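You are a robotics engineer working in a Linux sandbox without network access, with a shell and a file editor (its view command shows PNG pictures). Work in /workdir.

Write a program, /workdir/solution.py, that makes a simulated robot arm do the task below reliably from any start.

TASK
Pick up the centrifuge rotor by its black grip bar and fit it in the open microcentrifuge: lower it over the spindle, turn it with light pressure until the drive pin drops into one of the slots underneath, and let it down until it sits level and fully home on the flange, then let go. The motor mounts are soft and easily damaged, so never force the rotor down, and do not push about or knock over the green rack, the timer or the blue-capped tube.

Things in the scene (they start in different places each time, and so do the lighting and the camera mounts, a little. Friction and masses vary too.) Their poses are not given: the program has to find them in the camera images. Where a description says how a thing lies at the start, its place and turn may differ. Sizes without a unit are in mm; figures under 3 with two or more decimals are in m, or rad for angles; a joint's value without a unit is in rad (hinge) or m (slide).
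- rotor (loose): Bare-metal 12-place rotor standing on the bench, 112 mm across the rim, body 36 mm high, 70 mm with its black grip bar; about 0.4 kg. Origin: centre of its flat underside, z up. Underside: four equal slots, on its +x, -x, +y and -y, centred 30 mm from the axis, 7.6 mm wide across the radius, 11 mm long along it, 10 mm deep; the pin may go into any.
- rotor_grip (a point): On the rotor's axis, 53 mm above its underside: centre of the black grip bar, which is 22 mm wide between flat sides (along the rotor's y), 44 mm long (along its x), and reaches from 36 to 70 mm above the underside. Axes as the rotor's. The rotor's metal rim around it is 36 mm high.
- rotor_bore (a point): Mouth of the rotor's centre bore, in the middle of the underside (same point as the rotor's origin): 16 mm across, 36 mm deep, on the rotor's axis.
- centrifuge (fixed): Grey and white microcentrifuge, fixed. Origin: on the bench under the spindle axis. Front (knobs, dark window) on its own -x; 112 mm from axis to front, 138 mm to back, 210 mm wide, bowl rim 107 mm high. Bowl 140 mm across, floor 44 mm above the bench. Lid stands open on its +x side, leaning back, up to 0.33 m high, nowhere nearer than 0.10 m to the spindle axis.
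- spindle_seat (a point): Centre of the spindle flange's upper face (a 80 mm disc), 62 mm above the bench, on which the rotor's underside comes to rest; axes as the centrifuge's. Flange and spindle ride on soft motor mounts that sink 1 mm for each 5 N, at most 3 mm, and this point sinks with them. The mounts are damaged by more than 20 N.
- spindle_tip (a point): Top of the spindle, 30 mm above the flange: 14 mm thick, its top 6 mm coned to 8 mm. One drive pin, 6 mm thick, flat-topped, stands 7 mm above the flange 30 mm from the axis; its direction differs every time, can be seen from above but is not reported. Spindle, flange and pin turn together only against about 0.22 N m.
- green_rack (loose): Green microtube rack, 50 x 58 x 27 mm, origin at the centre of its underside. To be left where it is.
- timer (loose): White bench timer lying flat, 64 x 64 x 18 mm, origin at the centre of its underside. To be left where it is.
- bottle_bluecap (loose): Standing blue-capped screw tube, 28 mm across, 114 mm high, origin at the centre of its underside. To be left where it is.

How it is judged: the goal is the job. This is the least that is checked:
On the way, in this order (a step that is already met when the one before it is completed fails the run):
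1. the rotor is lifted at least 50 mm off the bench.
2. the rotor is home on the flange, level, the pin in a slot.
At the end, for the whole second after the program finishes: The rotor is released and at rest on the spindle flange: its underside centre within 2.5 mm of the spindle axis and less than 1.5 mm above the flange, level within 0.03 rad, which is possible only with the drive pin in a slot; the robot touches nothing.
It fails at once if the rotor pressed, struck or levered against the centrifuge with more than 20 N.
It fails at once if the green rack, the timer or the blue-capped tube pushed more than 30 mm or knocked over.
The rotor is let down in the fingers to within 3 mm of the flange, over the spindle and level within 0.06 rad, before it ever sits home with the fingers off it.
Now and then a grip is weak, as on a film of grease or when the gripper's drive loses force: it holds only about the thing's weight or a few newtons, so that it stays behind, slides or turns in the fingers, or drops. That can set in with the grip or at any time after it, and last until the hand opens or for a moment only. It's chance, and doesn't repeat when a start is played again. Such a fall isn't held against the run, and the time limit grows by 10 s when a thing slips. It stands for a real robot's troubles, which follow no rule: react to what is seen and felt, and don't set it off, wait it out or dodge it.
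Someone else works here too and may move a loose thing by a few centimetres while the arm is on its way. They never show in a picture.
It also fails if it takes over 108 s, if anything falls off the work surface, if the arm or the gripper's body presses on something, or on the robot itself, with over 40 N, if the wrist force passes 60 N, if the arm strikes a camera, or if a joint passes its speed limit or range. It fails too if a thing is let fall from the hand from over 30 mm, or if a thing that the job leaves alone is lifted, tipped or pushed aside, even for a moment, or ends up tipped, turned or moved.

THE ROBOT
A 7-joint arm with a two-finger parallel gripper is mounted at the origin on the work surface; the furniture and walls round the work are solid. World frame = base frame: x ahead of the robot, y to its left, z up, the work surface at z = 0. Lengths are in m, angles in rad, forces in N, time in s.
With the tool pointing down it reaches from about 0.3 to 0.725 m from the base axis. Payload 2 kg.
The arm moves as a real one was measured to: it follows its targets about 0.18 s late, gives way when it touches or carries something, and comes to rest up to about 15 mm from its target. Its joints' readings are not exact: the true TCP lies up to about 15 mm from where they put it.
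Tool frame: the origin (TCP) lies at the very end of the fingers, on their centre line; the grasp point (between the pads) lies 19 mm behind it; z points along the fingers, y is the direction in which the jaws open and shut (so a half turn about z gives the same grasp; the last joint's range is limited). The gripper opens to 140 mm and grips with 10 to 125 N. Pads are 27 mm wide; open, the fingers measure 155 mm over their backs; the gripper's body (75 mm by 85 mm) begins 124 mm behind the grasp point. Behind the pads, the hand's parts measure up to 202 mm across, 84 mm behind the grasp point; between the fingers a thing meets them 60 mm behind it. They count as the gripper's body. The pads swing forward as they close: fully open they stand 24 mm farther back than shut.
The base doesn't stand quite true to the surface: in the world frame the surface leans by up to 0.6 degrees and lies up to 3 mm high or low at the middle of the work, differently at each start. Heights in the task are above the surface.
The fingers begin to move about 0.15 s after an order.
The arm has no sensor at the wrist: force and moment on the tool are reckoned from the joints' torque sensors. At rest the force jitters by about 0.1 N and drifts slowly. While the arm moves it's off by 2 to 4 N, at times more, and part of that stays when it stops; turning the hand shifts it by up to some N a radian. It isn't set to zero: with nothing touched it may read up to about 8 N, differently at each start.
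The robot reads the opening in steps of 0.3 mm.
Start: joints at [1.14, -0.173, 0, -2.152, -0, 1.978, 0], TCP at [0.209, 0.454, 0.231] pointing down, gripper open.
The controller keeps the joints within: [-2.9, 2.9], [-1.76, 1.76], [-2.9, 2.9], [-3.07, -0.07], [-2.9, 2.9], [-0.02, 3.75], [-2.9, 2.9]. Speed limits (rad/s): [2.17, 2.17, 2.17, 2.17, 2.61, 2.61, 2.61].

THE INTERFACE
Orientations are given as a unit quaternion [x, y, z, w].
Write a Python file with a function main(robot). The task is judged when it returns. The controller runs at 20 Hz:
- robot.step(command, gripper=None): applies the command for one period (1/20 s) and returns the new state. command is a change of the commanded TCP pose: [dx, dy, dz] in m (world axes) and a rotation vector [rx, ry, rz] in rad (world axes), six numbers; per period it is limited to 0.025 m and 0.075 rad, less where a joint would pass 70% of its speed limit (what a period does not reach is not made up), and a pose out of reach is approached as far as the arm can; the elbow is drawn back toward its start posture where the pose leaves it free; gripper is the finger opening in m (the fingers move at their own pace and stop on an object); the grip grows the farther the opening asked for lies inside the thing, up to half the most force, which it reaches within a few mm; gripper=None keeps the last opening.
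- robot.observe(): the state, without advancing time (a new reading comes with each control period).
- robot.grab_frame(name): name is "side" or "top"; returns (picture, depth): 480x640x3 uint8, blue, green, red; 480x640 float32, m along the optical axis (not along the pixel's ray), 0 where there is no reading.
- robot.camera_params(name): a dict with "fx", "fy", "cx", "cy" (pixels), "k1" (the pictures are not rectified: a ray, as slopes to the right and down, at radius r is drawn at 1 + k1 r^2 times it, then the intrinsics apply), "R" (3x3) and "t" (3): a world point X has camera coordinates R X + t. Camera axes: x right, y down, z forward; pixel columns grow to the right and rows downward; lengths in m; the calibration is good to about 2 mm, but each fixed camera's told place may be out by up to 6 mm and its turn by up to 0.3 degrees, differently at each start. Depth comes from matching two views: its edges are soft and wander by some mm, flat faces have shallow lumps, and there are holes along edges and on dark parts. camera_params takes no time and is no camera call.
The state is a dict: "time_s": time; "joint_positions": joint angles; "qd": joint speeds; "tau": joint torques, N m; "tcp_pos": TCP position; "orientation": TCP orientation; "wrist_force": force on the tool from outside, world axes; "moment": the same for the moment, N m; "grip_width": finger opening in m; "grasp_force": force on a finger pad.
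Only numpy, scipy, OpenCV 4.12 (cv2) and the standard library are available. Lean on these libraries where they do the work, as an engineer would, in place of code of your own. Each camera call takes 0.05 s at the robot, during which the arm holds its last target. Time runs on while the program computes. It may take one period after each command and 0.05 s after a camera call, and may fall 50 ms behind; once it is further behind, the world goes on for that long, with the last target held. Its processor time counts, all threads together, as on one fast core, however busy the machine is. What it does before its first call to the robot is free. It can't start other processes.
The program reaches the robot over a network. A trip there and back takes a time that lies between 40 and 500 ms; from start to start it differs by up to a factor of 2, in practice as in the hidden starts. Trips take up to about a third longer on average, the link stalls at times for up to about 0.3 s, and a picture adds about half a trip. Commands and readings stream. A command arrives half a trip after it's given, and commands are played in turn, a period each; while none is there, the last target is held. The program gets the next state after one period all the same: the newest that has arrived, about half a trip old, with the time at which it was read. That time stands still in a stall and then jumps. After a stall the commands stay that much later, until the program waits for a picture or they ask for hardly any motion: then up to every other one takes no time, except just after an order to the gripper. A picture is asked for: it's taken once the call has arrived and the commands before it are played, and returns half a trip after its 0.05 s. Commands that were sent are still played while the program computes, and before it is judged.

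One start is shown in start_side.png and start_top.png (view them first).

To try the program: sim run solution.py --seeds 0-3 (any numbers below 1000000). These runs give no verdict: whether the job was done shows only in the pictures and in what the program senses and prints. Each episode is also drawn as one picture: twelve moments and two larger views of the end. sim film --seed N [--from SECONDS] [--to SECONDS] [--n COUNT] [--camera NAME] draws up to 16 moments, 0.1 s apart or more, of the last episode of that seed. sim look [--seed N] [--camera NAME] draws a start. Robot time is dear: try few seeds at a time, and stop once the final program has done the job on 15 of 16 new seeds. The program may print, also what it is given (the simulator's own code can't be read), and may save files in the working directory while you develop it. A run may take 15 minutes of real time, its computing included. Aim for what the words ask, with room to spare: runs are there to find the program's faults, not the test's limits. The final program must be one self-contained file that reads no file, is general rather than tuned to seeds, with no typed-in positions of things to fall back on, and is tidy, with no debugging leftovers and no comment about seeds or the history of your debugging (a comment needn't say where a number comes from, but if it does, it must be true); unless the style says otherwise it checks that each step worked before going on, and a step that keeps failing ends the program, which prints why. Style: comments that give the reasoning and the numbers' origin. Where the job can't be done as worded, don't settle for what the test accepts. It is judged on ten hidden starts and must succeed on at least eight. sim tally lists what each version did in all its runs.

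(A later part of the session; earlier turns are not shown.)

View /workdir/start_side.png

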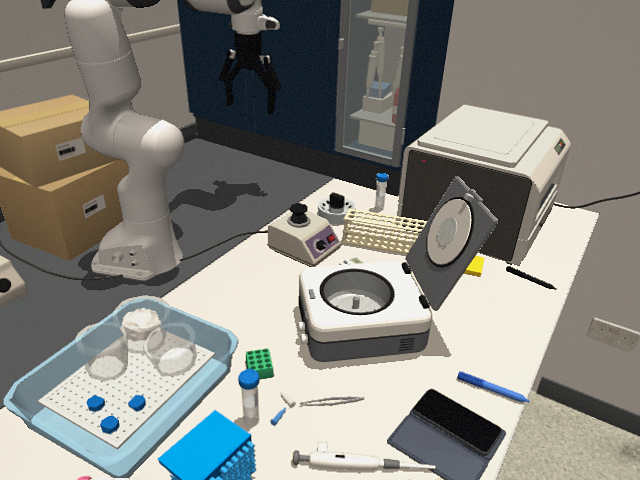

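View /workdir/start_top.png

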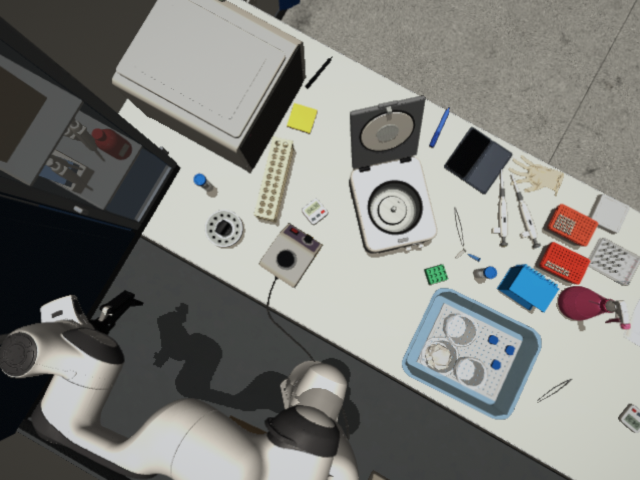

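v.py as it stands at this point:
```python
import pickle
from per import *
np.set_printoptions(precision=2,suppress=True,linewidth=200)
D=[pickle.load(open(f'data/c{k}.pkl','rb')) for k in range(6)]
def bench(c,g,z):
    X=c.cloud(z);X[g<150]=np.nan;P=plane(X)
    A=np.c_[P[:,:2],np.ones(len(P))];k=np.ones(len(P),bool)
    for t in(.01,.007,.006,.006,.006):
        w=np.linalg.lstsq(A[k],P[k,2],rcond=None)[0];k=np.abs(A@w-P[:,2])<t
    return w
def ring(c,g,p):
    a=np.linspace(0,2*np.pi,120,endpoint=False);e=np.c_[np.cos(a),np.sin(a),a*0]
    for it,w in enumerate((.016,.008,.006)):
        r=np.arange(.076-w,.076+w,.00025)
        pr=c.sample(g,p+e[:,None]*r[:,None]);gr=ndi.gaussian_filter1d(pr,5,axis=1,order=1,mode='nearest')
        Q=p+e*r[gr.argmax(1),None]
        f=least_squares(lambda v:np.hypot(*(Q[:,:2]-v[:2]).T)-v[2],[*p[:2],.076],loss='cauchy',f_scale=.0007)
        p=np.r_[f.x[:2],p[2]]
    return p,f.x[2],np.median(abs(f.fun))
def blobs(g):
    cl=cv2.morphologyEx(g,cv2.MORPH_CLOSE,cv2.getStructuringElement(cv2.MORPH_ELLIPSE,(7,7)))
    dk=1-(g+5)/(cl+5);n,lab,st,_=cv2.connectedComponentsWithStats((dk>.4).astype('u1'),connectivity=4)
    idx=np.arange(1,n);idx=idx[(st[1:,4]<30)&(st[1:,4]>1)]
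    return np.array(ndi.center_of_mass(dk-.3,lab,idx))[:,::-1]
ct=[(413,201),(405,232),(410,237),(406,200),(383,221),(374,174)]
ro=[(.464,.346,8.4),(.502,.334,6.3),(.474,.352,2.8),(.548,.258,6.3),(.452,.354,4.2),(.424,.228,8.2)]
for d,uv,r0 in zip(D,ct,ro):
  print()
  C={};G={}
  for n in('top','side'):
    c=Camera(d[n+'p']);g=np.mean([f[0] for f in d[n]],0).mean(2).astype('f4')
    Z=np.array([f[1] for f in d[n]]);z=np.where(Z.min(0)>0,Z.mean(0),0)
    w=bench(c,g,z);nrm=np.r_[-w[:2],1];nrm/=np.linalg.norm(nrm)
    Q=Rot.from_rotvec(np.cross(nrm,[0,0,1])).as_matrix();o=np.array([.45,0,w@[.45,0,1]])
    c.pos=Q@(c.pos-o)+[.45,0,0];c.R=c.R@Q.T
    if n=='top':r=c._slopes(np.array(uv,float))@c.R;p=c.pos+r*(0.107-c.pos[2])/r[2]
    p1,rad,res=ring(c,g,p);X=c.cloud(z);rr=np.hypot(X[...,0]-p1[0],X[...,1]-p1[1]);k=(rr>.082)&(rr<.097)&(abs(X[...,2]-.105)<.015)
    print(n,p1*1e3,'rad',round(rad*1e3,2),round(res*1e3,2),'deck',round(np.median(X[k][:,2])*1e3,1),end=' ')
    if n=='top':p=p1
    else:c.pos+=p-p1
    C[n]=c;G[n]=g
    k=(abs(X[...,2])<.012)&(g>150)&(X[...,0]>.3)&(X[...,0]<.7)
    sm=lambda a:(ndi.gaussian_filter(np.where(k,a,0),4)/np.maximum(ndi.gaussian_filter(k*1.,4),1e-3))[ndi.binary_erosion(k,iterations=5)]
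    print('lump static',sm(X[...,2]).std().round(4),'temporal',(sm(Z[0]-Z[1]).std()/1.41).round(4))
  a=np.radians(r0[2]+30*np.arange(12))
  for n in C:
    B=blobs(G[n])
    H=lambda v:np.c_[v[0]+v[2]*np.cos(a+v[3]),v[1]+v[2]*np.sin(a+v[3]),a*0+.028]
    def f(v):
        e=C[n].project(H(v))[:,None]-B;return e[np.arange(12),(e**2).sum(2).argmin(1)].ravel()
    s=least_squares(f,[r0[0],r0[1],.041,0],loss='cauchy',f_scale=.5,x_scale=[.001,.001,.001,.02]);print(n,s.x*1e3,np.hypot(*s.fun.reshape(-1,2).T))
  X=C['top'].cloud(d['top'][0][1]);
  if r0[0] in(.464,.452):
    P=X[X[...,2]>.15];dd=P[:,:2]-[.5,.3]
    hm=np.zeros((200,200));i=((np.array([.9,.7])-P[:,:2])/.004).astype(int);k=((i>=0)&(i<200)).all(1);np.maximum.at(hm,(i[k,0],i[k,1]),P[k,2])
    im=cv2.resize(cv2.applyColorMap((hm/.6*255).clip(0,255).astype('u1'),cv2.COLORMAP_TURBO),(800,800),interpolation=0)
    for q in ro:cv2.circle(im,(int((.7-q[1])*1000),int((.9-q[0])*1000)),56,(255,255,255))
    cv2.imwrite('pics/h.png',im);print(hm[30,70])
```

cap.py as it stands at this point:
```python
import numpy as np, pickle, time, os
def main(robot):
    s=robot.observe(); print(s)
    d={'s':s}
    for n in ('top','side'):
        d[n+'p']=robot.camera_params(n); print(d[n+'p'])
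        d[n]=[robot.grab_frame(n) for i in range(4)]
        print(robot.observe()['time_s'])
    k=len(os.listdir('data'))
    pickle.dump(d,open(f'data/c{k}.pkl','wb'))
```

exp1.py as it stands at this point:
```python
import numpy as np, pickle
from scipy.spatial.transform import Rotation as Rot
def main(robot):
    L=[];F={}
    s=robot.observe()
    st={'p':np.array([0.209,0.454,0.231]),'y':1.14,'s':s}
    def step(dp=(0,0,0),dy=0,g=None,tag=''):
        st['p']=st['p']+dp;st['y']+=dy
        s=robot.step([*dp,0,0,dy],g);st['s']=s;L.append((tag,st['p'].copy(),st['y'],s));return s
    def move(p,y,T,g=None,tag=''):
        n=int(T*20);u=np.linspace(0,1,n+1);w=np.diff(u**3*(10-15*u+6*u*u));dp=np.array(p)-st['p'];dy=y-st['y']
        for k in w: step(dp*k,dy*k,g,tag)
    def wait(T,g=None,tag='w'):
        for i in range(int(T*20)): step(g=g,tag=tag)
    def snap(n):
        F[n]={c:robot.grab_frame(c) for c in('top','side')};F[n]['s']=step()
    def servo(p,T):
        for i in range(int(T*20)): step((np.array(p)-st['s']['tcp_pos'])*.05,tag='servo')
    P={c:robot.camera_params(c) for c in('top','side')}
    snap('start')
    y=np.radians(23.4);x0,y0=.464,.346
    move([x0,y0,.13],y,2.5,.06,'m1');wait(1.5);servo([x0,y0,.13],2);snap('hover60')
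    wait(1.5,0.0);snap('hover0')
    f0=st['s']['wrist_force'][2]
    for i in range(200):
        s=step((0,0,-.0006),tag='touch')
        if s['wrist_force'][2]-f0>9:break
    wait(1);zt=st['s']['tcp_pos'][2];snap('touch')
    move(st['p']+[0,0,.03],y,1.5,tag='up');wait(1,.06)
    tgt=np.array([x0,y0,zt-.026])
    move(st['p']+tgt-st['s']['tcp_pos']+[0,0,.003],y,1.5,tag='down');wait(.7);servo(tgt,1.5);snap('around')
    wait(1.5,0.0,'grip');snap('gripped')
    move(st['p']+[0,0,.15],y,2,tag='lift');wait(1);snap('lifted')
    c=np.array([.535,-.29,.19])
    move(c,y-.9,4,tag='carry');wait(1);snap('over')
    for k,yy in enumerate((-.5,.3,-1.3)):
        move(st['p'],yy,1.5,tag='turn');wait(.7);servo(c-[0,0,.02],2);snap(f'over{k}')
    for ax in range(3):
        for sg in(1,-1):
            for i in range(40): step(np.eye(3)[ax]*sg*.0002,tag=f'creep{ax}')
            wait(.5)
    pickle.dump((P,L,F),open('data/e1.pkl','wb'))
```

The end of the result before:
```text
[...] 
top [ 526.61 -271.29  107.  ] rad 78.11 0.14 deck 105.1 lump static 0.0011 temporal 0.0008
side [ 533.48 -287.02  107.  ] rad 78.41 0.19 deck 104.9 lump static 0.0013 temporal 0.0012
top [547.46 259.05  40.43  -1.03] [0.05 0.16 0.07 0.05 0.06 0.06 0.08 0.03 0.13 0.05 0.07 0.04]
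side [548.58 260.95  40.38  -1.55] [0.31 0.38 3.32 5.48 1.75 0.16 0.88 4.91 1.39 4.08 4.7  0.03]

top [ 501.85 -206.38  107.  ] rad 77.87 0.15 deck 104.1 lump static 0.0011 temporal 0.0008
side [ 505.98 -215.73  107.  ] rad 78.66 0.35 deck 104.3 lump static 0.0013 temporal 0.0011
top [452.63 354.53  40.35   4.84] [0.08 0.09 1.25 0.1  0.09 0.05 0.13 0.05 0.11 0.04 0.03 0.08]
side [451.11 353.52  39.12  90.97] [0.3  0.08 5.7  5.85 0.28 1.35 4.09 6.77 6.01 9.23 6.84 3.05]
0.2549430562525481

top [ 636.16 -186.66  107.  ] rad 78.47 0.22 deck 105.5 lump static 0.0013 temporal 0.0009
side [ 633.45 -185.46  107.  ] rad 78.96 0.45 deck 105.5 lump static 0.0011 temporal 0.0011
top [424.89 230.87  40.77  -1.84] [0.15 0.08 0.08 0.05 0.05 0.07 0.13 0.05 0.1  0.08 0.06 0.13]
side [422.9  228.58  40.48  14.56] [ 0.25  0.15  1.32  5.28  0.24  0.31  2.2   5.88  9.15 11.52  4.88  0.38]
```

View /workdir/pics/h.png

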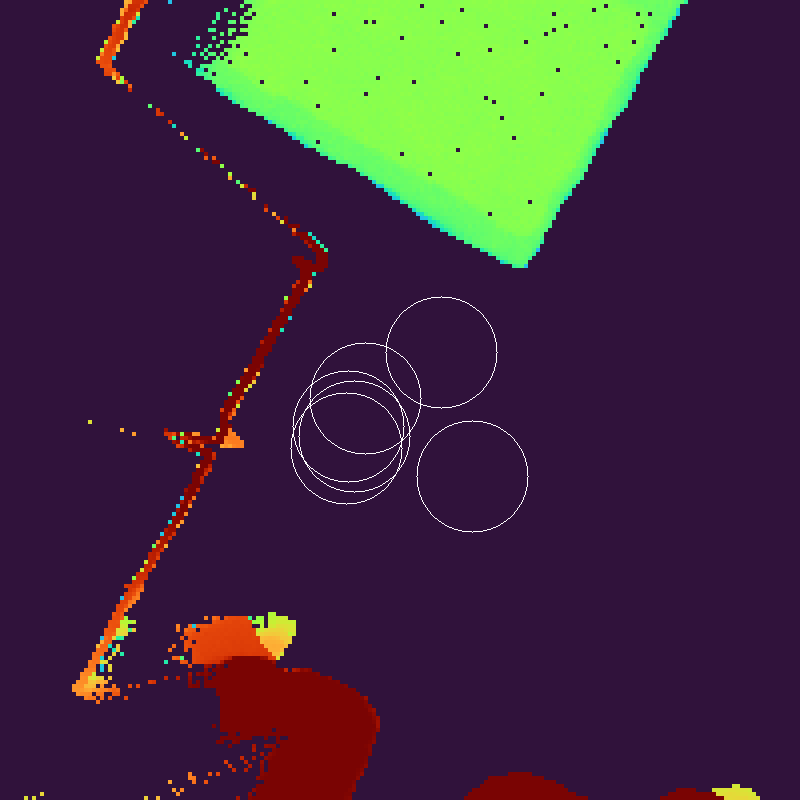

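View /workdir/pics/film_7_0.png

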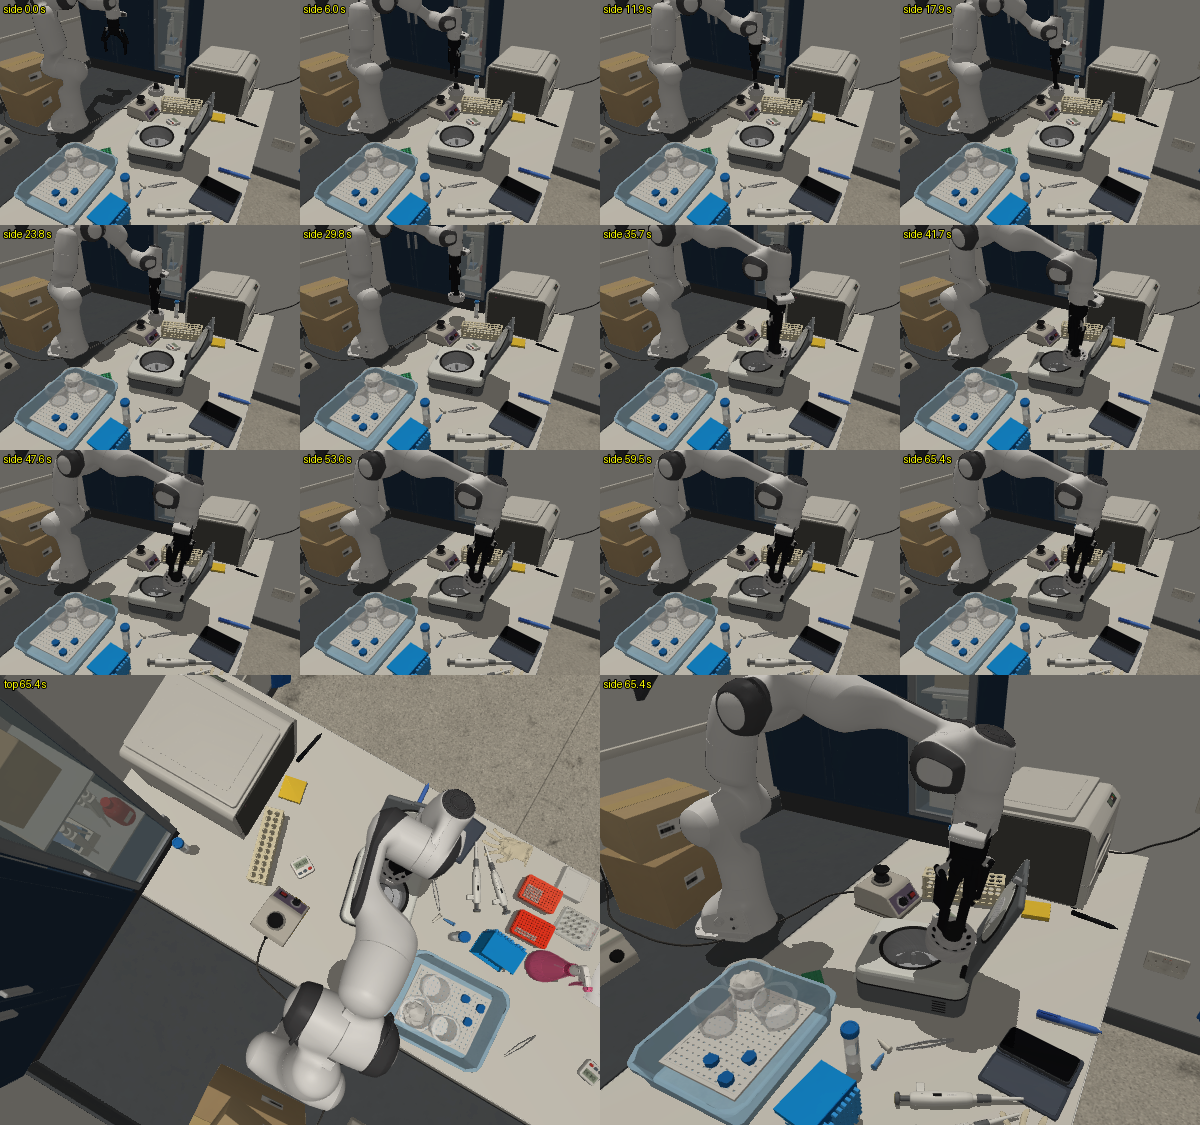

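```bash
cd /workdir; cat >> v.py <<'E'
E
python3 - <<'E'
s=open('v.py').read()
s=s[:s.index("  X=C['top'].cloud(d['top'][0][1]);")]
s=s.replace("    s=least_squares(f,[r0","    if n=='side':break\n    s=least_squares(f,[r0").replace("for d,uv,r0 in","A=[];W=[]\nfor d,uv,r0 in")
s+='''
  for f in d['top']:
    X=C['top'].cloud(f[1]).reshape(-1,3);q=X-[*s.x[:2],0];q=q[np.hypot(q[:,0],q[:,1])<.07];A.append(q)
  for f in d['side']:
    X=C['side'].cloud(f[1]).reshape(-1,3);q=X-[*s.x[:2],0];q=q[(np.hypot(q[:,0],q[:,1])<.07)&(q[:,1]<-.03)&(abs(q[:,0])<.03)]
    if r0[0] in(.464,.474,.452):W.append(q)
A=np.vstack(A);r=np.hypot(A[:,0],A[:,1])
for a in np.arange(0,.066,.003):print(round(a*1e3+1.5,1),np.percentile(A[(r>a)&(r<a+.003),2],[20,50,80])*1e3)
A=np.vstack(W);r=np.hypot(A[:,0],A[:,1])
for a in np.arange(0,.04,.004):print('z',round(a*1e3+2),np.percentile(r[(A[:,2]>a)&(A[:,2]<a+.004)],[20,50,80])*1e3)
'''
open('v3.py','w').write(s)
E
python3 v3.py | tail -33
```

```text
top [424.89 230.87  40.77  -1.84] [0.15 0.08 0.08 0.05 0.05 0.07 0.13 0.05 0.1  0.08 0.06 0.13]
1.5 [66.48 68.49 70.41]
4.5 [65.05 67.8  70.82]
7.5 [62.13 66.56 70.09]
10.5 [54.89 63.45 68.38]
13.5 [45.2  59.39 67.04]
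16.5 [38.63 51.82 63.39]
19.5 [31.32 41.03 56.92]
22.5 [24.82 32.11 44.6 ]
25.5 [20.54 25.05 33.72]
28.5 [19.16 22.59 27.33]
31.5 [19.65 22.83 26.54]
34.5 [20.82 24.31 27.58]
37.5 [22.87 26.15 29.3 ]
40.5 [24.82 28.17 31.27]
43.5 [27.07 30.17 33.29]
46.5 [28.44 31.35 34.37]
49.5 [27.54 31.24 34.36]
52.5 [19.5  28.   32.29]
55.5 [ 6.5  19.45 27.5 ]
58.5 [ 0.9   8.6  19.02]
61.5 [-0.92  3.69 11.65]
64.5 [-1.66  1.95  7.01]
z 2 [49.52 55.49 63.05]
z 6 [47.19 51.27 56.49]
z 10 [46.12 50.24 53.9 ]
z 14 [47.1  50.47 54.09]
z 18 [48.02 51.36 54.45]
z 22 [46.91 51.12 54.7 ]
z 26 [41.3  48.73 53.36]
z 30 [42.15 47.75 53.01]
z 34 [40.19 47.18 53.15]
z 38 [39.11 45.75 51.18]
```

```bash
cd /workdir; cat > solution.py <<'E'
"""Fit a centrifuge rotor on its spindle.

The arm's readings and the cameras' places are each off by more than the 4 mm that the spindle's
cone forgives, so every approach is measured relative to its goal in one picture: the fingers
against the rotor, then the held rotor against the bowl. The last 30 mm are done by feel, and the
side camera tells where each touch has left the rotor.

Positions of things are in the bench frame (z = 0 on the bench); lengths in m, angles in rad.
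"""
from collections import deque, namedtuple

import cv2
import numpy as np
from scipy import ndimage as ndi
from scipy.optimize import least_squares
from scipy.spatial import cKDTree
from scipy.spatial.transform import Rotation as Rot

cv2.setNumThreads(1)

# From the task's description.
DT = 0.05
RIM_Z, TIP_Z, PIN_Z, SEAT_Z = 0.107, 0.092, 0.069, 0.062
PIN_RADIUS = 0.030
BAR_LENGTH, BAR_WIDTH, BAR_FOOT, BAR_TOP = 0.044, 0.022, 0.036, 0.070
PAD_WIDTH, PAD_THICKNESS = 0.027, 0.0075

# Measured in the cameras' pictures.
RING_RADIUS = 0.078     # outer edge of the black seal round the bowl
DECK_Z = 0.105          # white top of the centrifuge round the seal
HOLE_RADIUS, HOLE_Z = 0.0404, 0.028     # circle of the rotor's twelve tube holes
DISH_SLOPE = 0.66       # rise of the cone that the holes lie in
WALL_RADIUS = 0.054     # the rotor's outer wall as the depth picture shows it
HUB_RADIUS = 0.023      # black disc under the grip bar
PAD_LENGTH = 0.060

GRASP_Z = 0.044         # fingertips above the underside: 8 mm clear of the hub, 26 mm on the bar
OPENING = 0.060         # 19 mm to spare on each side of the bar
HOVER_Z = 0.135         # the side camera sees the fingertips clear of the bar
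TRAVEL_Z = 0.220        # the hanging rotor clears the bench's clutter (up to about 0.135)
TOUCH_FORCE = 3.5       # above the force reading's wander in slow motion; the lag adds about 3 N
TRIES = 4

UP = np.array([0.0, 0.0, 1.0])
DOWN = Rot.from_euler("x", np.pi)       # turns the rotor's axes into those of the tool holding it
Pose = namedtuple("Pose", "rot pos")


class Setback(Exception):
    """A step did not work; the job can be taken up again from a fresh look."""


class Failure(Exception):
    """The job cannot be finished."""


def turn(angle):
    return Rot.from_rotvec(angle * UP)


def yaw_of(rot):
    x = rot.apply([1.0, 0.0, 0.0])
    return np.arctan2(x[1], x[0])


def tilt_of(rot):
    return np.arccos(np.clip(rot.apply(UP)[2], -1, 1))


def wrap(angle, period):
    return (angle + period / 2) % period - period / 2


def circle(radius, z, angles):
    return np.stack(np.broadcast_arrays(radius * np.cos(angles), radius * np.sin(angles), z), -1)


def place(pose, points):
    return pose.rot.apply(points) + pose.pos


def box(x, y, z):
    return np.stack(np.meshgrid(x, y, z), -1).reshape(-1, 3)


# ---------------------------------------------------------------- cameras

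class Camera:
    def __init__(self, robot, name):
        p = robot.camera_params(name)
        self.robot, self.name, self.k1 = robot, name, p["k1"]
        self.focal, self.centre = np.array([p["fx"], p["fy"]]), np.array([p["cx"], p["cy"]])
        self.R = np.array(p["R"], float)
        self.pos = -self.R.T @ np.array(p["t"], float)

    def project(self, points):
        c = (points - self.pos) @ self.R.T
        x = c[..., :2] / c[..., 2:]
        return x * (1 + self.k1 * (x * x).sum(-1, keepdims=True)) * self.focal + self.centre

    def depth_of(self, points):
        return (points - self.pos) @ self.R[2]

    def unproject(self, pixels, depth):
        x = drawn = (pixels - self.centre) / self.focal
        for _ in range(2):
            x = drawn / (1 + self.k1 * (x * x).sum(-1, keepdims=True))
        rays = np.concatenate([x, np.ones_like(x[..., :1])], -1) @ self.R
        return self.pos + rays * np.asarray(depth)[..., None]

    def shifted(self, point, pixels):
        """The point moved by so many pixels across the picture, at the same depth."""
        return self.unproject(self.project(point) + pixels, self.depth_of(point))

    def look(self, frames=1):
        return View(self, [self.robot.grab_frame(self.name) for _ in range(frames)])


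class View:
    """One or more frames of a still scene, averaged. Depth is NaN where there is no reading."""

    def __init__(self, camera, frames):
        self.camera = camera
        colour = sum(f[0].astype(np.float32) for f in frames) / len(frames)
        self.grey = cv2.cvtColor(colour, cv2.COLOR_BGR2GRAY)
        self.value = np.maximum(np.maximum(colour[..., 0], colour[..., 1]), colour[..., 2])
        count = sum((f[1] > 0).astype(np.float32) for f in frames)
        self.depth = sum(f[1] for f in frames) / np.where(count > 0, count, np.nan)
        # A closing wipes out dark spots up to 7 px wide. Darkness relative to it is the same in
        # sun and in shade.
        disc = cv2.getStructuringElement(cv2.MORPH_ELLIPSE, (7, 7))
        self.ground = cv2.morphologyEx(self.grey, cv2.MORPH_CLOSE, disc)
        self.spottiness = 1 - (self.grey + 5) / (self.ground + 5)

    @staticmethod
    def read(image, pixels, order=1):
        return ndi.map_coordinates(image, [pixels[..., 1], pixels[..., 0]], order=order,
                                   mode="nearest")

    def at(self, image, points, order=1):
        return self.read(image, self.camera.project(points), order)

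    def cloud(self, stride):
        v, u = np.mgrid[:self.depth.shape[0]:stride, :self.depth.shape[1]:stride]
        points = self.camera.unproject(np.dstack([u, v]), self.depth[v, u])
        seen = np.isfinite(points[..., 2])
        return points[seen], self.grey[v, u][seen]

    def spots(self):
        """Pixel centres of the small dark spots that may be tube holes."""
        mask = self.spottiness > 0.4
        count, labels, stats, _ = cv2.connectedComponentsWithStats(mask.astype(np.uint8),
                                                                   connectivity=4)
        v, u = np.nonzero(mask)
        weight = self.spottiness[v, u] - 0.3
        total, su, sv = (np.bincount(labels[v, u], w, count) for w in (weight, weight * u, weight * v))
        area = stats[:, cv2.CC_STAT_AREA]
        keep = (area >= 2) & (area <= 30)
        return np.c_[su[keep], sv[keep]] / total[keep, None]


def level_camera(view):
    """Move the camera's told pose so that the white bench it sees is the plane z = 0."""
    points, grey = view.cloud(4)
    reach = np.hypot(points[:, 0], points[:, 1])
    near = (np.abs(points[:, 2]) < 0.025) & (reach < 0.85) & (points[:, 0] > 0.15)
    points = points[near & (grey > 0.7 * np.percentile(grey[near], 90))]
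    middle = np.median(points, axis=0)
    terms = np.c_[points[:, :2] - middle[:2], np.ones(len(points))]
    plane = np.array([0, 0, middle[2]])
    for band in (0.012, 0.008, 0.006, 0.006, 0.006):
        on = np.abs(terms @ plane - points[:, 2]) < band
        plane = np.linalg.lstsq(terms[on], points[on, 2], rcond=None)[0]
    fix = Rot.align_vectors(UP, [-plane[0], -plane[1], 1])[0]
    camera = view.camera
    camera.pos = fix.apply(camera.pos - [*middle[:2], plane[2]]) + [*middle[:2], 0]
    camera.R = camera.R @ fix.as_matrix().T


# ---------------------------------------------------------------- the centrifuge

def find_bowl(view):
    """Rough centre of the bowl's rim: a pit with deck all round it."""
    points, _ = view.cloud(1)
    cell, span = 0.005, [[0.0, 0.9], [-0.8, 0.8]]
    bins = [round((b - a) / cell) for a, b in span]
    r = np.hypot(*np.mgrid[-20:21, -20:21]) * cell
    score = 1.0
    for low, high, zone in ((0.097, 0.113, (r > 0.078) & (r < 0.098)), (0.035, 0.075, r < 0.06)):
        level = points[(points[:, 2] > low) & (points[:, 2] < high)]
        filled = np.histogram2d(level[:, 0], level[:, 1], bins, span)[0] > 0
        score = score * cv2.filter2D(filled.astype(np.float32), -1, zone / zone.sum())
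    if score.max() < 0.35:
        raise Failure("the centrifuge's open bowl is not in the top picture")
    i, j = np.unravel_index(score.argmax(), score.shape)
    return np.array([span[0][0] + (i + 0.5) * cell, span[1][0] + (j + 0.5) * cell, RIM_Z])


def fit_ring(view, centre):
    """Refine the rim's centre on the edge between the black seal and the white deck."""
    spokes = circle(1.0, 0.0, np.linspace(0, 2 * np.pi, 120, endpoint=False))
    for reach in (0.022, 0.010, 0.006):
        radii = RING_RADIUS + np.arange(-reach, reach, 0.00025)
        profile = view.at(view.grey, centre + spokes[:, None] * radii[:, None])
        rise = ndi.gaussian_filter1d(profile, 5, axis=1, order=1, mode="nearest")
        edge = (centre + spokes * radii[rise.argmax(1), None])[:, :2]
        fit = least_squares(lambda c: np.linalg.norm(edge - c[:2], axis=1) - c[2],
                            [*centre[:2], RING_RADIUS], loss="cauchy", f_scale=0.001)
        centre = np.array([*fit.x[:2], RIM_Z])
    if np.median(np.abs(fit.fun)) > 0.0015 or abs(fit.x[2] - RING_RADIUS) > 0.003:
        raise Failure(f"the bowl's seal is not clear in the {view.camera.name} picture")
    return centre


def find_pin(view, axis):
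    """Direction of the drive pin, the only dark speck on its circle."""
    angles = np.radians(np.arange(360.0))
    radii = PIN_RADIUS + np.array([[-0.0015], [0.0], [0.0015]])
    track = axis + circle(radii, (SEAT_Z + PIN_Z) / 2, angles)
    grey = np.log(view.at(view.grey, track) + 5).mean(0)
    dip = ndi.grey_closing(grey, 31, mode="wrap") - grey
    return angles[ndi.gaussian_filter1d(dip, 3, mode="wrap").argmax()]


# ---------------------------------------------------------------- the rotor

HOLE_ANGLES = np.radians(15 + 30 * np.arange(12))       # the bar points between two holes
HOLES = circle(HOLE_RADIUS, HOLE_Z, HOLE_ANGLES)


def dish_normals(angles):
    return circle(-DISH_SLOPE, 1.0, angles) / np.hypot(DISH_SLOPE, 1)


def facing(camera, pose, normals):
    sight = camera.pos - pose.pos
    return pose.rot.apply(normals) @ sight / np.linalg.norm(sight)


def visible_holes(camera, pose):
    return HOLES[facing(camera, pose, dish_normals(HOLE_ANGLES)) > 0.2]


def surface_samples(view, pose):
    """Points of the dish and the wall, in the rotor's frame, with the depths read there."""
    angles = np.radians(np.arange(0, 360, 7.5))
    dish = angles[facing(view.camera, pose, dish_normals(angles)) > 0.45]
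    wall = angles[facing(view.camera, pose, circle(1.0, 0.0, angles)) > 0.55]
    points = np.vstack(
        [circle(HOLE_RADIUS + d, HOLE_Z + DISH_SLOPE * d, dish) for d in (-0.005, 0.0, 0.004)]
        + [circle(WALL_RADIUS, z, wall) for z in (0.012, 0.016, 0.020, 0.024)])
    placed = place(pose, points)
    depth = view.at(view.depth, placed, 0)
    error = depth - view.camera.depth_of(placed)
    # Whatever is black or much nearer is the hand or the bowl, in front of the rotor.
    keep = (np.abs(error) < 0.035) & (view.at(view.ground, placed) > 45)
    if keep.any():
        keep &= np.abs(error - np.median(error[keep])) < 0.009
    return points[keep], depth[keep]


def fit_rotor(view, pose, tilt_sigma, known=None):
    """Refine a pose that is right to a pixel on the tube holes and on the depth picture.

    known = (direction, value) pins the position along one direction, as a touch does.
    Returns the pose and the number of holes that agree with it.
    """
    camera, spots, prior = view.camera, view.spots(), pose.rot
    tree = cKDTree(spots)
    for gate in (1.8, 1.2, 0.9):
        holes = visible_holes(camera, pose)
        gap, nearest = tree.query(camera.project(place(pose, holes)))
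        holes, seen = holes[gap < gate], spots[nearest[gap < gate]]
        if len(holes) < 3:
            break
        surface, depth = surface_samples(view, pose)

        def residuals(x):
            trial = Pose(Rot.from_rotvec(x[3:]) * prior, x[:3])
            # Spot centres are good to 0.25 px. The depth's 1.5 mm lumps are as wide as the rotor,
            # so all its samples together count as one reading.
            return np.concatenate([
                (camera.project(place(trial, holes)) - seen).ravel() / 0.25,
                (camera.depth_of(place(trial, surface)) - depth) / (0.0015 * len(depth) ** 0.5 + 1e-9),
                (x[:3] - pose.pos) / 0.02,
                x[3:] / [tilt_sigma, tilt_sigma, 0.05],
                [(x[:3] @ known[0] - known[1]) / 0.0002] if known else []])

        start = np.r_[pose.pos, (pose.rot * prior.inv()).as_rotvec()]
        x = least_squares(residuals, start, loss="soft_l1", x_scale=[1, 1, 1, 25, 25, 25],
                          ftol=1e-4, max_nfev=25).x
        pose = Pose(Rot.from_rotvec(x[3:]) * prior, x[:3])
    return pose, len(holes)


def find_rotor(view):
    """Search the whole top picture for the rotor, however it leans. None if it is not there."""
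    camera, spots = view.camera, view.spots()
    depth = np.nanmedian([view.read(view.depth, spots + d, 0) for d in box([-1, 0, 1], [-1, 0, 1], [0])[:, :2]]
                         + [np.zeros(len(spots))], axis=0)
    points = camera.unproject(spots, depth)
    keep = (points[:, 2] > 0.005) & (points[:, 2] < 0.2)
    spots, points = spots[keep], points[keep]
    # Two opposite holes with the black bar between them and a third a quarter turn on fix all
    # twelve in the picture.
    apart = np.linalg.norm(points[:, None] - points, axis=2)
    square = np.abs(apart - HOLE_RADIUS * np.sqrt(2)) < 0.007
    a, b = np.nonzero(np.triu(np.abs(apart - 2 * HOLE_RADIUS) < 0.007))
    black = view.read(view.ground, (spots[a] + spots[b]) / 2) < 70
    a, b = a[black], b[black]
    pair, c = np.nonzero(square[a] & square[b])
    if not len(c):
        return None
    middle = (spots[a[pair]] + spots[b[pair]]) / 2
    axes = np.stack([spots[a[pair]] - middle, spots[c] - middle], 1)
    steps = circle(1.0, 0.0, np.radians(30 * np.arange(12)))[:, :2]
    gap, nearest = cKDTree(spots).query(middle[:, None] + steps @ axes)
    best = np.exp(-(gap / 0.8) ** 2).sum(1).argmax()
    hit = gap[best] < 1.0
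    if hit.sum() < 7:
        return None
    model = HOLES if np.linalg.det(axes[best]) < 0 else HOLES[::-1]     # rows run downward
    model, seen = model[hit], points[nearest[best][hit]]
    rot = Rot.align_vectors(seen - seen.mean(0), model - model.mean(0))[0]
    # Depth fixes a lean only to some hundredths of a radian: less than 0.1 is standing flat.
    flat = tilt_of(rot) < 0.1
    if flat:
        rot = turn(yaw_of(rot))
    pose = Pose(rot, seen.mean(0) - rot.apply(model.mean(0)))
    on_bench = flat and abs(pose.pos[2]) < 0.006
    if on_bench:
        pixel = camera.project(pose.pos + HOLE_Z * UP)
        ray = camera.unproject(pixel, 1.0) - camera.pos
        pose = Pose(rot, camera.pos + ray * (HOLE_Z - camera.pos[2]) / ray[2] - HOLE_Z * UP)
    pose, holes = fit_rotor(view, pose, 0.003 if on_bench else 0.03, (UP, 0.0) if on_bench else None)
    if holes < 7:
        return None
    options = [Pose(pose.rot * turn(k * np.pi / 6), pose.pos) for k in range(6)]
    return min(options, key=lambda option: bar_mismatch(view, option))


def silhouette(camera, solids, corner, size):
    """Coverage, 0 to 1, of a square patch of the picture by convex solids."""
    fine = 4
    image = np.zeros((size * fine, size * fine), np.uint8)
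    for solid in solids:
        outline = (camera.project(solid) - corner + 0.5) * fine - 0.5
        cv2.fillConvexPoly(image, cv2.convexHull(np.round(outline).astype(np.int32)), 255)
    return cv2.resize(image, (size, size), interpolation=cv2.INTER_AREA).astype(np.float32) / 255


def patch(image, corner, size):
    return cv2.getRectSubPix(image, (size, size), tuple(float(c) for c in corner + (size - 1) / 2))


def bar_mismatch(view, pose):
    """How badly the bar of a rotor in this pose fits the picture's black outline and heights."""
    x, y = np.array([-0.5, 0.5]) * BAR_LENGTH, np.array([-0.5, 0.5]) * BAR_WIDTH
    bar = np.vstack([box(x, y, [BAR_FOOT, BAR_TOP - 0.006]), box(x, y / 2, [BAR_TOP])])
    hub = circle(HUB_RADIUS, BAR_FOOT, np.radians(np.arange(0, 360, 15)))
    size = 33
    corner = np.round(view.camera.project(place(pose, BAR_FOOT * UP))) - size // 2
    shape = silhouette(view.camera, [place(pose, bar), place(pose, hub)], corner, size)
    grey = patch(view.grey, corner, size)
    black, metal = np.median(grey[shape > 0.9]), np.median(grey[shape < 0.1])
    dark = np.clip((0.8 * metal - grey) / max(0.8 * metal - black - 15, 1), 0, 1)
    ridge = place(pose, box(np.linspace(-0.018, 0.018, 13), [-0.004, 0, 0.004], [BAR_TOP]))
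    short = np.nan_to_num(view.at(view.depth, ridge, 0) - view.camera.depth_of(ridge))
    # A millimetre by which the ridge falls short counts as much as two wrong pixels.
    return np.abs(shape - dark).sum() + 2000 * np.clip(short, 0, 0.03).mean()


def track_rotor(view, guess, reach, known=None):
    """Find the rotor within so many pixels of a guess; it may have swung about the jaws' axis."""
    camera, spots = view.camera, view.spots()
    tree, best = cKDTree(spots), (0.0, guess)
    for swing in np.arange(-4, 5) * 0.08:
        rot = guess.rot * Rot.from_euler("y", swing)
        pose = Pose(rot, place(guess, HOLE_Z * UP) - rot.apply(HOLE_Z * UP))
        pixels = camera.project(place(pose, visible_holes(camera, pose)))
        shifts = (spots[:, None] - pixels).reshape(-1, 2)
        shifts = shifts[np.linalg.norm(shifts, axis=1) < reach]
        if not len(shifts):
            continue
        gap = tree.query(pixels + shifts[:, None])[0]
        hub = camera.project(place(pose, circle(0.015, BAR_FOOT, HOLE_ANGLES)))
        black = (view.read(view.grey, hub + shifts[:, None]) < 60).mean(1)
        score = np.exp(-(gap / 1.2) ** 2).sum(1) * black - 3 * abs(swing)
        if score.max() > best[0]:
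            centre = camera.shifted(place(pose, HOLE_Z * UP), shifts[score.argmax()])
            best = score.max(), Pose(rot, centre - rot.apply(HOLE_Z * UP))
    pose, holes = fit_rotor(view, best[1], 0.025, known)
    return pose if holes >= 4 else None


def find_fingers(view, tool, opening):
    """Where the fingertips are, less where the arm says they are. None if they are not seen."""
    camera = view.camera
    # The pads swing back on an arc as they open, 24 mm at 140 mm.
    tip = -0.024 * (opening / 0.14) ** 2.4

    def pads(near, far):
        return [place(tool, box([-PAD_WIDTH / 2, PAD_WIDTH / 2],
                                side * np.array([opening / 2, opening / 2 + PAD_THICKNESS]),
                                [tip - near, tip - far])) for side in (-1, 1)]

    size, reach = 61, 12
    corner = np.round(camera.project(tool.pos + 0.02 * UP)) - size // 2
    inside = silhouette(camera, pads(0, PAD_LENGTH * 0.8), corner, size)
    around = cv2.dilate(inside, np.ones((7, 7))) * (1 - silhouette(camera, pads(0, 0.2), corner, size))
    # Pads are black and stand well in front of the dark furniture behind them.
    value = patch(view.value, corner - reach, size + 2 * reach)
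    depth = patch(np.nan_to_num(view.depth), corner - reach, size + 2 * reach)
    close = np.abs(depth - camera.depth_of(tool.pos)) < 0.08
    if close.sum() < 100:
        return None
    black = np.percentile(value[close], 25)
    dark = np.clip((2.0 * black + 4 - value) / (0.7 * black + 2), 0, 1).astype(np.float32)
    dark *= cv2.dilate(close.astype(np.float32), np.ones((7, 7)))
    score = cv2.matchTemplate(dark, inside - around, cv2.TM_CCORR) / inside.sum()
    score = cv2.resize(score, None, fx=5, fy=5, interpolation=cv2.INTER_CUBIC)
    _, peak, _, where = cv2.minMaxLoc(score)
    if peak < 0.5:
        return None
    shift = (np.array(where) - 2) / 5 - reach
    offset = camera.shifted(tool.pos, shift) - tool.pos
    # The depth along the middle of the nearer pad gives the distance from the camera.
    sight = (tool.pos - camera.pos) / np.linalg.norm(tool.pos - camera.pos)
    errors = []
    for side in (-1, 1):
        line = place(tool, box([-0.004, 0, 0.004], [side * (opening + PAD_THICKNESS) / 2],
                               tip - np.linspace(0.012, 0.055, 14))) + offset
        errors.append((camera.depth_of(line).mean(), view.at(view.depth, line, 0) - camera.depth_of(line)))
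    error = min(errors, key=lambda e: e[0])[1]
    error = error[np.abs(error) < 0.04]
    if len(error) < 6:
        return None
    across = np.abs(tool.rot.inv().apply(sight)[:2]) + 1e-6
    to_face = min(PAD_WIDTH / 2 / across[0], PAD_THICKNESS / 2 / across[1])
    return offset + sight * (np.median(error) + 0.7 * to_face)


# ---------------------------------------------------------------- the arm

class Arm:
    """Smooth moves, and feedback against the joints' friction, which leaves the arm some mm off."""

    LAG = 9     # periods from a command to its effect being read: the arm's 0.18 s and a round trip

    def __init__(self, robot):
        self.robot, self.state = robot, robot.observe()
        self.holding = False
        self.forces = deque([self.state["wrist_force"]], 3)
        self.trims = deque([np.zeros(6)], self.LAG)

    @property
    def pose(self):
        return Pose(Rot.from_quat(self.state["orientation"]), np.array(self.state["tcp_pos"]))

    @property
    def force(self):
        return np.median(self.forces, axis=0)

    def step(self, command=np.zeros(6), gripper=None, trim=np.zeros(6)):
        self.trims.append(trim)
        self.state = self.robot.step(command + trim, gripper)
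        self.forces.append(self.state["wrist_force"])
        if self.holding and self.state["grip_width"] < BAR_WIDTH - 0.006:
            self.holding = False
            raise Setback("the rotor slipped out of the fingers")

    def wait(self, seconds, gripper=None):
        for _ in range(round(seconds / DT)):
            self.step(gripper=gripper)

    def settle(self):
        self.wait(self.LAG * DT)
        for _ in range(20):
            if np.abs(self.state["qd"]).max() < 0.012:
                break
            self.step()

    def error(self, goal):
        now = self.pose
        return np.r_[goal.pos - now.pos, (goal.rot * now.rot.inv()).as_rotvec()]

    def correction(self, goal, axes):
        """Integral feedback that leaves out what was already sent but has not shown yet."""
        rest = (self.error(goal) - np.sum(self.trims, axis=0)) * axes
        return np.clip(0.25 * rest, -0.002, 0.002)

    def move(self, goal, via=(), speed=0.25, gripper=None):
        """Follow straight lines with rounded corners, starting at rest."""
        corners = np.array([self.pose.pos, *via, goal.pos])
        along = np.r_[0, np.cumsum(np.linalg.norm(np.diff(corners, axis=0), axis=1) + 1e-9)]
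        rotation = self.error(goal)[3:]
        # 1.1 rad/s keeps the last joint under the speed at which commands are cut short.
        periods = int(max(along[-1] / speed, np.linalg.norm(rotation) / 1.1) / DT) + 1
        share = np.linspace(0, 1, periods + 1)
        path = np.column_stack([np.interp(share * along[-1], along, c) for c in corners.T])
        steps = np.diff(np.c_[path, share[:, None] * rotation], axis=0)
        ramp = np.hanning(min(periods, 14) + 4)[1:-1]
        for command in np.column_stack([np.convolve(s, ramp / ramp.sum()) for s in steps.T]):
            self.step(command, gripper)
        self.settle()

    def trim(self, goal, tolerance, axes=np.array([1, 1, 0, 1, 1, 1]), seconds=2.5):
        """Work off what is left of the error; by default not in height."""
        for _ in range(round(seconds / DT)):
            error = self.error(goal) * axes
            if np.linalg.norm(error[:3]) < tolerance and np.linalg.norm(error[3:]) < 0.015:
                break
            self.step(trim=self.correction(goal, axes))

    def lower(self, goal, speed, rest_force, steer_above=-np.inf, touch=TOUCH_FORCE):
        """Go down to the goal's height, steering for it sideways. True if stopped by a touch."""
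        start, sent = self.pose.pos[2], 0.0
        while True:
            z = self.pose.pos[2]
            if self.force[2] - rest_force > touch:
                return True
            if z - speed * self.LAG * DT * 0.8 < goal.pos[2]:
                return False
            # Friction, lag and a light touch add up to less than this. The arm's stiffness is
            # about 1.1 N/mm, so a touch that the force reading missed stays harmless.
            if sent - (start - z) > 0.019 + speed * self.LAG * DT:
                return True
            axes = np.array([1, 1, 0, 1, 1, 1]) * (z > steer_above)
            self.step(np.r_[-speed * DT * UP, 0, 0, 0], trim=self.correction(goal, axes))
            sent += speed * DT

    def shift(self, vector, seconds):
        periods = round(seconds / DT)
        for _ in range(periods):
            self.step(np.r_[vector, 0, 0, 0] / periods)


# ---------------------------------------------------------------- the job

class Job:
    def __init__(self, robot):
        self.top, self.side = Camera(robot, "top"), Camera(robot, "side")
        self.arm = Arm(robot)
        self.lookout = self.arm.pose        # here the arm hides nothing on the bench
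        self.axis = self.pin = None
        self.hand_error = np.zeros(3)       # true fingertips less their reading
        self.in_hand = None                 # the rotor's pose in the frame of the tool as read

    def say(self, text):
        print(f"{self.arm.state['time_s']:5.1f} s  {text}")

    def survey(self):
        """Find the spindle and the pin, and make both cameras agree on the bench and the bowl."""
        top, side = self.top.look(2), self.side.look(2)
        level_camera(top)
        level_camera(side)
        rim = fit_ring(top, find_bowl(top))
        self.side.pos += rim - fit_ring(side, rim)
        self.axis = rim * [1, 1, 0]
        self.pin = find_pin(top, self.axis)
        self.say(f"spindle at {self.axis[:2].round(4)}, pin at {np.degrees(self.pin):.0f} deg")
        return top

    def grasp_pose(self, rotor, height):
        """The tool on the rotor's axis, as the arm should read it."""
        # Of the two half turns take the one that keeps the last joint within -0.6 to 2.54 rad:
        # the wrist's nose then points at the open bench, away from the furniture on the left.
        last_joint = np.arctan2(rotor.pos[1], rotor.pos[0]) - yaw_of(rotor.rot)
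        flip = last_joint - (wrap(last_joint - 0.97, np.pi) + 0.97)
        return Pose(rotor.rot * turn(flip) * DOWN, place(rotor, height * UP) - self.hand_error)

    def pick(self, rotor):
        arm = self.arm
        hover = self.grasp_pose(rotor, HOVER_Z)
        over = np.r_[hover.pos[:2], max(TRAVEL_Z, hover.pos[2])]
        far = np.linalg.norm((arm.pose.pos - hover.pos)[:2]) > 0.08
        arm.move(hover, [over] if far else [], gripper=OPENING)
        arm.trim(hover, 0.003, seconds=1.0)
        arm.settle()
        side = self.side.look(2)
        error = find_fingers(side, arm.pose, arm.state["grip_width"])
        if error is None:
            raise Setback("the side camera does not show the fingers")
        self.hand_error = error
        self.say(f"fingers {np.round(error * 1000, 1)} mm from their reading")
        self.confirm_unmoved(rotor, side)

        grasp = self.grasp_pose(rotor, GRASP_Z)
        above = self.grasp_pose(rotor, BAR_TOP + 0.015)
        arm.move(above, speed=0.08)
        arm.trim(above, 0.002, seconds=1.5)
        if arm.lower(grasp, 0.025, arm.force[2], touch=7.0):
            raise Setback("the fingers met something on the way down")
        arm.settle()
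        self.say(f"grasp error {np.round(arm.error(grasp) * 1000, 1)}")
        self.close_on_bar()
        tool = arm.pose
        self.in_hand = Pose(DOWN.inv(), tool.rot.inv().apply(rotor.pos - tool.pos))

    def confirm_unmoved(self, rotor, side):
        """Someone may have moved the rotor while the arm was on its way."""
        top = self.top.look()
        pixels = self.top.project(place(rotor, HOLES))
        if (cKDTree(top.spots()).query(pixels)[0] < 0.6).sum() >= 3:
            return
        seen = track_rotor(side, rotor, 3)
        if seen is None or np.linalg.norm(seen.pos - rotor.pos) > 0.008:
            raise Setback("the rotor is no longer where it was seen")

    def close_on_bar(self):
        arm = self.arm
        arm.wait(0.9, gripper=0.0)
        width, force = arm.state["grip_width"], arm.state["grasp_force"]
        self.say(f"closed to {width * 1000:.1f} mm with {force:.0f} N")
        if abs(width - BAR_WIDTH) > 0.003:
            raise Setback("the fingers are not on the bar's flat sides")
        arm.holding = True

    def held_rotor(self):
        tool = self.arm.pose
        return Pose(tool.rot * self.in_hand.rot, place(tool, self.in_hand.pos))

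    def tool_for(self, yaw, height):
        """The tool's pose that puts the held rotor level on the spindle's axis."""
        rot = turn(yaw) * self.in_hand.rot.inv()
        return Pose(rot, self.axis + height * UP - rot.apply(self.in_hand.pos))

    def measure_held(self, reach, known=None, frames=2):
        self.arm.settle()
        rotor = track_rotor(self.side.look(frames), self.held_rotor(), reach, known)
        self.arm.step()
        if rotor is None:
            raise Setback("the side camera does not show the rotor in the fingers")
        self.say(f"rotor at {np.round((rotor.pos - self.axis) * 1000, 1)} exp {np.round((self.held_rotor().pos - self.axis) * 1000, 1)} rot {rotor.rot.as_euler('xyz').round(3)} exp {self.held_rotor().rot.as_euler('xyz').round(3)}")
        return rotor

    def adopt(self, rotor):
        tool = self.arm.pose
        self.in_hand = Pose(tool.rot.inv() * rotor.rot, tool.rot.inv().apply(rotor.pos - tool.pos))

    def carry(self, yaw):
        arm = self.arm
        start = arm.pose
        lifted = Pose(start.rot, np.r_[start.pos[:2], TRAVEL_Z])
        arm.move(lifted, speed=0.15)
        goal = self.tool_for(yaw, RIM_Z + 0.035)
        via = [np.r_[goal.pos[:2], TRAVEL_Z]]
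        if np.linalg.norm((start.pos - goal.pos)[:2]) > 0.2:
            # Bend the way toward the base: that keeps off the lid and the things at the back.
            middle = (start.pos + goal.pos)[:2]
            radius = min(0.46, np.linalg.norm(goal.pos[:2]) - 0.08)
            via.insert(0, np.r_[middle * radius / np.linalg.norm(middle), TRAVEL_Z])
        arm.move(goal, via)

    def thread(self, yaw):
        """Lower the rotor over the spindle. Returns the force reading with the rotor hanging."""
        arm = self.arm
        self.adopt(self.measure_held(18))
        for _ in range(TRIES):
            ready = self.tool_for(yaw, RIM_Z + 0.008)
            arm.move(ready, speed=0.05)
            arm.trim(ready, 0.002)
            self.adopt(self.measure_held(10))
            arm.trim(self.tool_for(yaw, RIM_Z), 0.001)
            hanging = arm.force[2]
            self.say(f"go {np.round((self.held_rotor().pos - self.axis) * 1000, 1)}")
            arm.lower(self.tool_for(yaw, SEAT_Z - 0.006), 0.009, hanging,
                      steer_above=self.tool_for(yaw, TIP_Z + 0.002).pos[2])
            rotor = self.measure_held(10, frames=1)
            self.say(f"touch {arm.force[2] - hanging:.1f} N")
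            if rotor.pos[2] < (PIN_Z + TIP_Z) / 2:
                return hanging
            self.say("the bore missed the spindle")
            arm.move(self.tool_for(yaw, RIM_Z + 0.035), speed=0.05)
            self.adopt(self.measure_held(18))
        raise Failure("the rotor's bore does not find the spindle")

    def height_on_spindle(self):
        """With the rotor on the axis, its place in the side picture gives its height."""
        sight = (self.axis - self.side.pos) * [1, 1, 0]
        sight /= np.linalg.norm(sight)
        rotor = self.measure_held(12, (sight, sight @ self.axis), frames=1)
        self.adopt(rotor)
        return rotor.pos[2]

    def turn_until_drop(self, hanging, angle):
        arm = self.arm
        z, pressed = arm.pose.pos[2], arm.force[2]
        speed = 0.12
        for _ in range(round(abs(angle) / speed / DT)):
            arm.step(np.r_[0, 0, 0, 0, 0, np.sign(angle) * speed * DT])
            if z - arm.pose.pos[2] > 0.0015:
                self.say(f"drop at {np.degrees(wrap(yaw_of(self.held_rotor().rot) - self.pin, np.pi / 2)):.1f}")
                return True
        return False

    def seat(self, hanging):
        arm = self.arm
        for _ in range(TRIES):
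            if self.height_on_spindle() < SEAT_Z + 0.002:
                return
            self.turn_until_drop(hanging, 1.8)
            arm.settle()
            floor = Pose(arm.pose.rot, arm.pose.pos - 0.012 * UP)
            arm.lower(floor, 0.007, hanging, steer_above=np.inf)
        raise Failure("the pin does not drop into a slot")

    def release(self):
        arm = self.arm
        arm.shift(0.006 * UP, 0.3)
        arm.holding = False
        arm.wait(0.8, gripper=OPENING - 0.01)
        arm.move(Pose(arm.pose.rot, arm.pose.pos + 0.11 * UP), speed=0.1)

    def run(self):
        view = self.survey()
        rotor = find_rotor(view)
        self.say(f"rotor {rotor.pos.round(4)} {np.degrees(yaw_of(rotor.rot)):.0f}")
        self.pick(rotor)
        yaw = wrap(self.pin, np.pi / 2) - 0.2
        self.carry(yaw)
        self.seat(self.thread(yaw))
        seated = self.held_rotor()
        self.release()
        r = track_rotor(self.side.look(3), seated, 5)
        self.say(f"final {np.round((r.pos - self.axis) * 1000, 1)} {r.rot.as_euler('xyz').round(3)}")


def main(robot):
    try:
        Job(robot).run()
    except (Failure, Setback) as reason:
        print("stopped:", reason)
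E
cat > off.py <<'E'
import pickle,time,glob
from solution import *
import solution as S
np.set_printoptions(precision=2,suppress=True,linewidth=200)
class Fake:
    def __init__(s,d):s.d=d;s.i={'top':0,'side':0}
    def camera_params(s,n):return s.d[n+'p']
    def observe(s):return s.d['s']
    def grab_frame(s,n):s.i[n]+=1;return s.d[n][(s.i[n]-1)%len(s.d[n])]
if __name__=='__main__':
  for k in range(6):
    d=pickle.load(open(f'data/c{k}.pkl','rb'));t=time.process_time();j=Job(Fake(d));v=j.survey();t1=time.process_time();r=find_rotor(v);t2=time.process_time()
    print(r.pos*1e3,np.degrees(yaw_of(r.rot)),np.array([bar_mismatch(v,Pose(r.rot*turn(i*np.pi/6),r.pos)) for i in range(6)]),t1-t,t2-t1)
    sv=j.side.look(2);q=track_rotor(sv,r,4);print(' side',q and (q.pos-r.pos)*1e3, 'fingers',find_fingers(sv,j.arm.pose,.14))
    if k==2:
        P,L,F=pickle.load(open('data/e1.pkl','rb'))
        for n in('hover60','hover0'):
            s=F[n]['s'];print(n,find_fingers(View(j.side,[F[n]['side']]),Pose(Rot.from_quat(s['orientation']),s['tcp_pos']),s['grip_width'])*1e3)
E
python3 off.py
```

```text
  0.0 s  spindle at [ 0.54 -0.29], pin at 182 deg
[463.75 347.76  -0.  ] -156.89657105234434 [110.39 121.3  146.3  156.75 143.11 121.22] 0.14937658799999998 0.02214713899999987
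 side [ 0.96  2.47 -1.08] fingers [-0.01  0.01 -0.  ]
  0.0 s  spindle at [ 0.45 -0.26], pin at 288 deg
[501.83 331.81   0.01] 21.385080025627005 [145.31 160.9  187.4  197.78 186.49 163.2 ] 0.10358070999999991 0.021040288000000018
 side None fingers [-0.01  0.01 -0.01]
  0.0 s  spindle at [ 0.45 -0.26], pin at 175 deg
[473.55 350.17   0.  ] 108.07193887504951 [121.58 135.89 157.21 172.27 166.05 136.3 ] 0.10961352199999985 0.02190449800000005
 side [-2.59  4.01 -0.02] fingers [-0.01  0.01 -0.01]
hover60 [ -7.63   6.8  -13.93]
hover0 [-14.67  11.39 -13.28]
  0.0 s  spindle at [ 0.53 -0.27], pin at 107 deg
[547.48 259.07  -0.  ] 21.23870474047166 [103.44 113.12 135.53 140.82 128.95 117.75] 0.13326000100000002 0.0176351170000002
 side [-0.08  0.66  0.85] fingers [-0.01  0.01 -0.  ]
  0.0 s  spindle at [ 0.5  -0.21], pin at 59 deg
[452.69 354.56   0.01] 79.41605629534972 [109.41 132.25 152.15 158.55 154.39 129.95] 0.09828168899999978 0.021718149000000242
 side [-4.15  1.61 -1.28] fingers [-0.02  0.02 -0.01]
  0.0 s  spindle at [ 0.64 -0.19], pin at 15 deg
[424.87 230.88   0.01] -6.854058191053211 [104.2  113.37 129.04 133.81 123.21 110.63] 0.10427273999999986 0.01891266800000002
 side [-5.84  3.19  3.77] fingers [-0.01  0.01 -0.01]
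```

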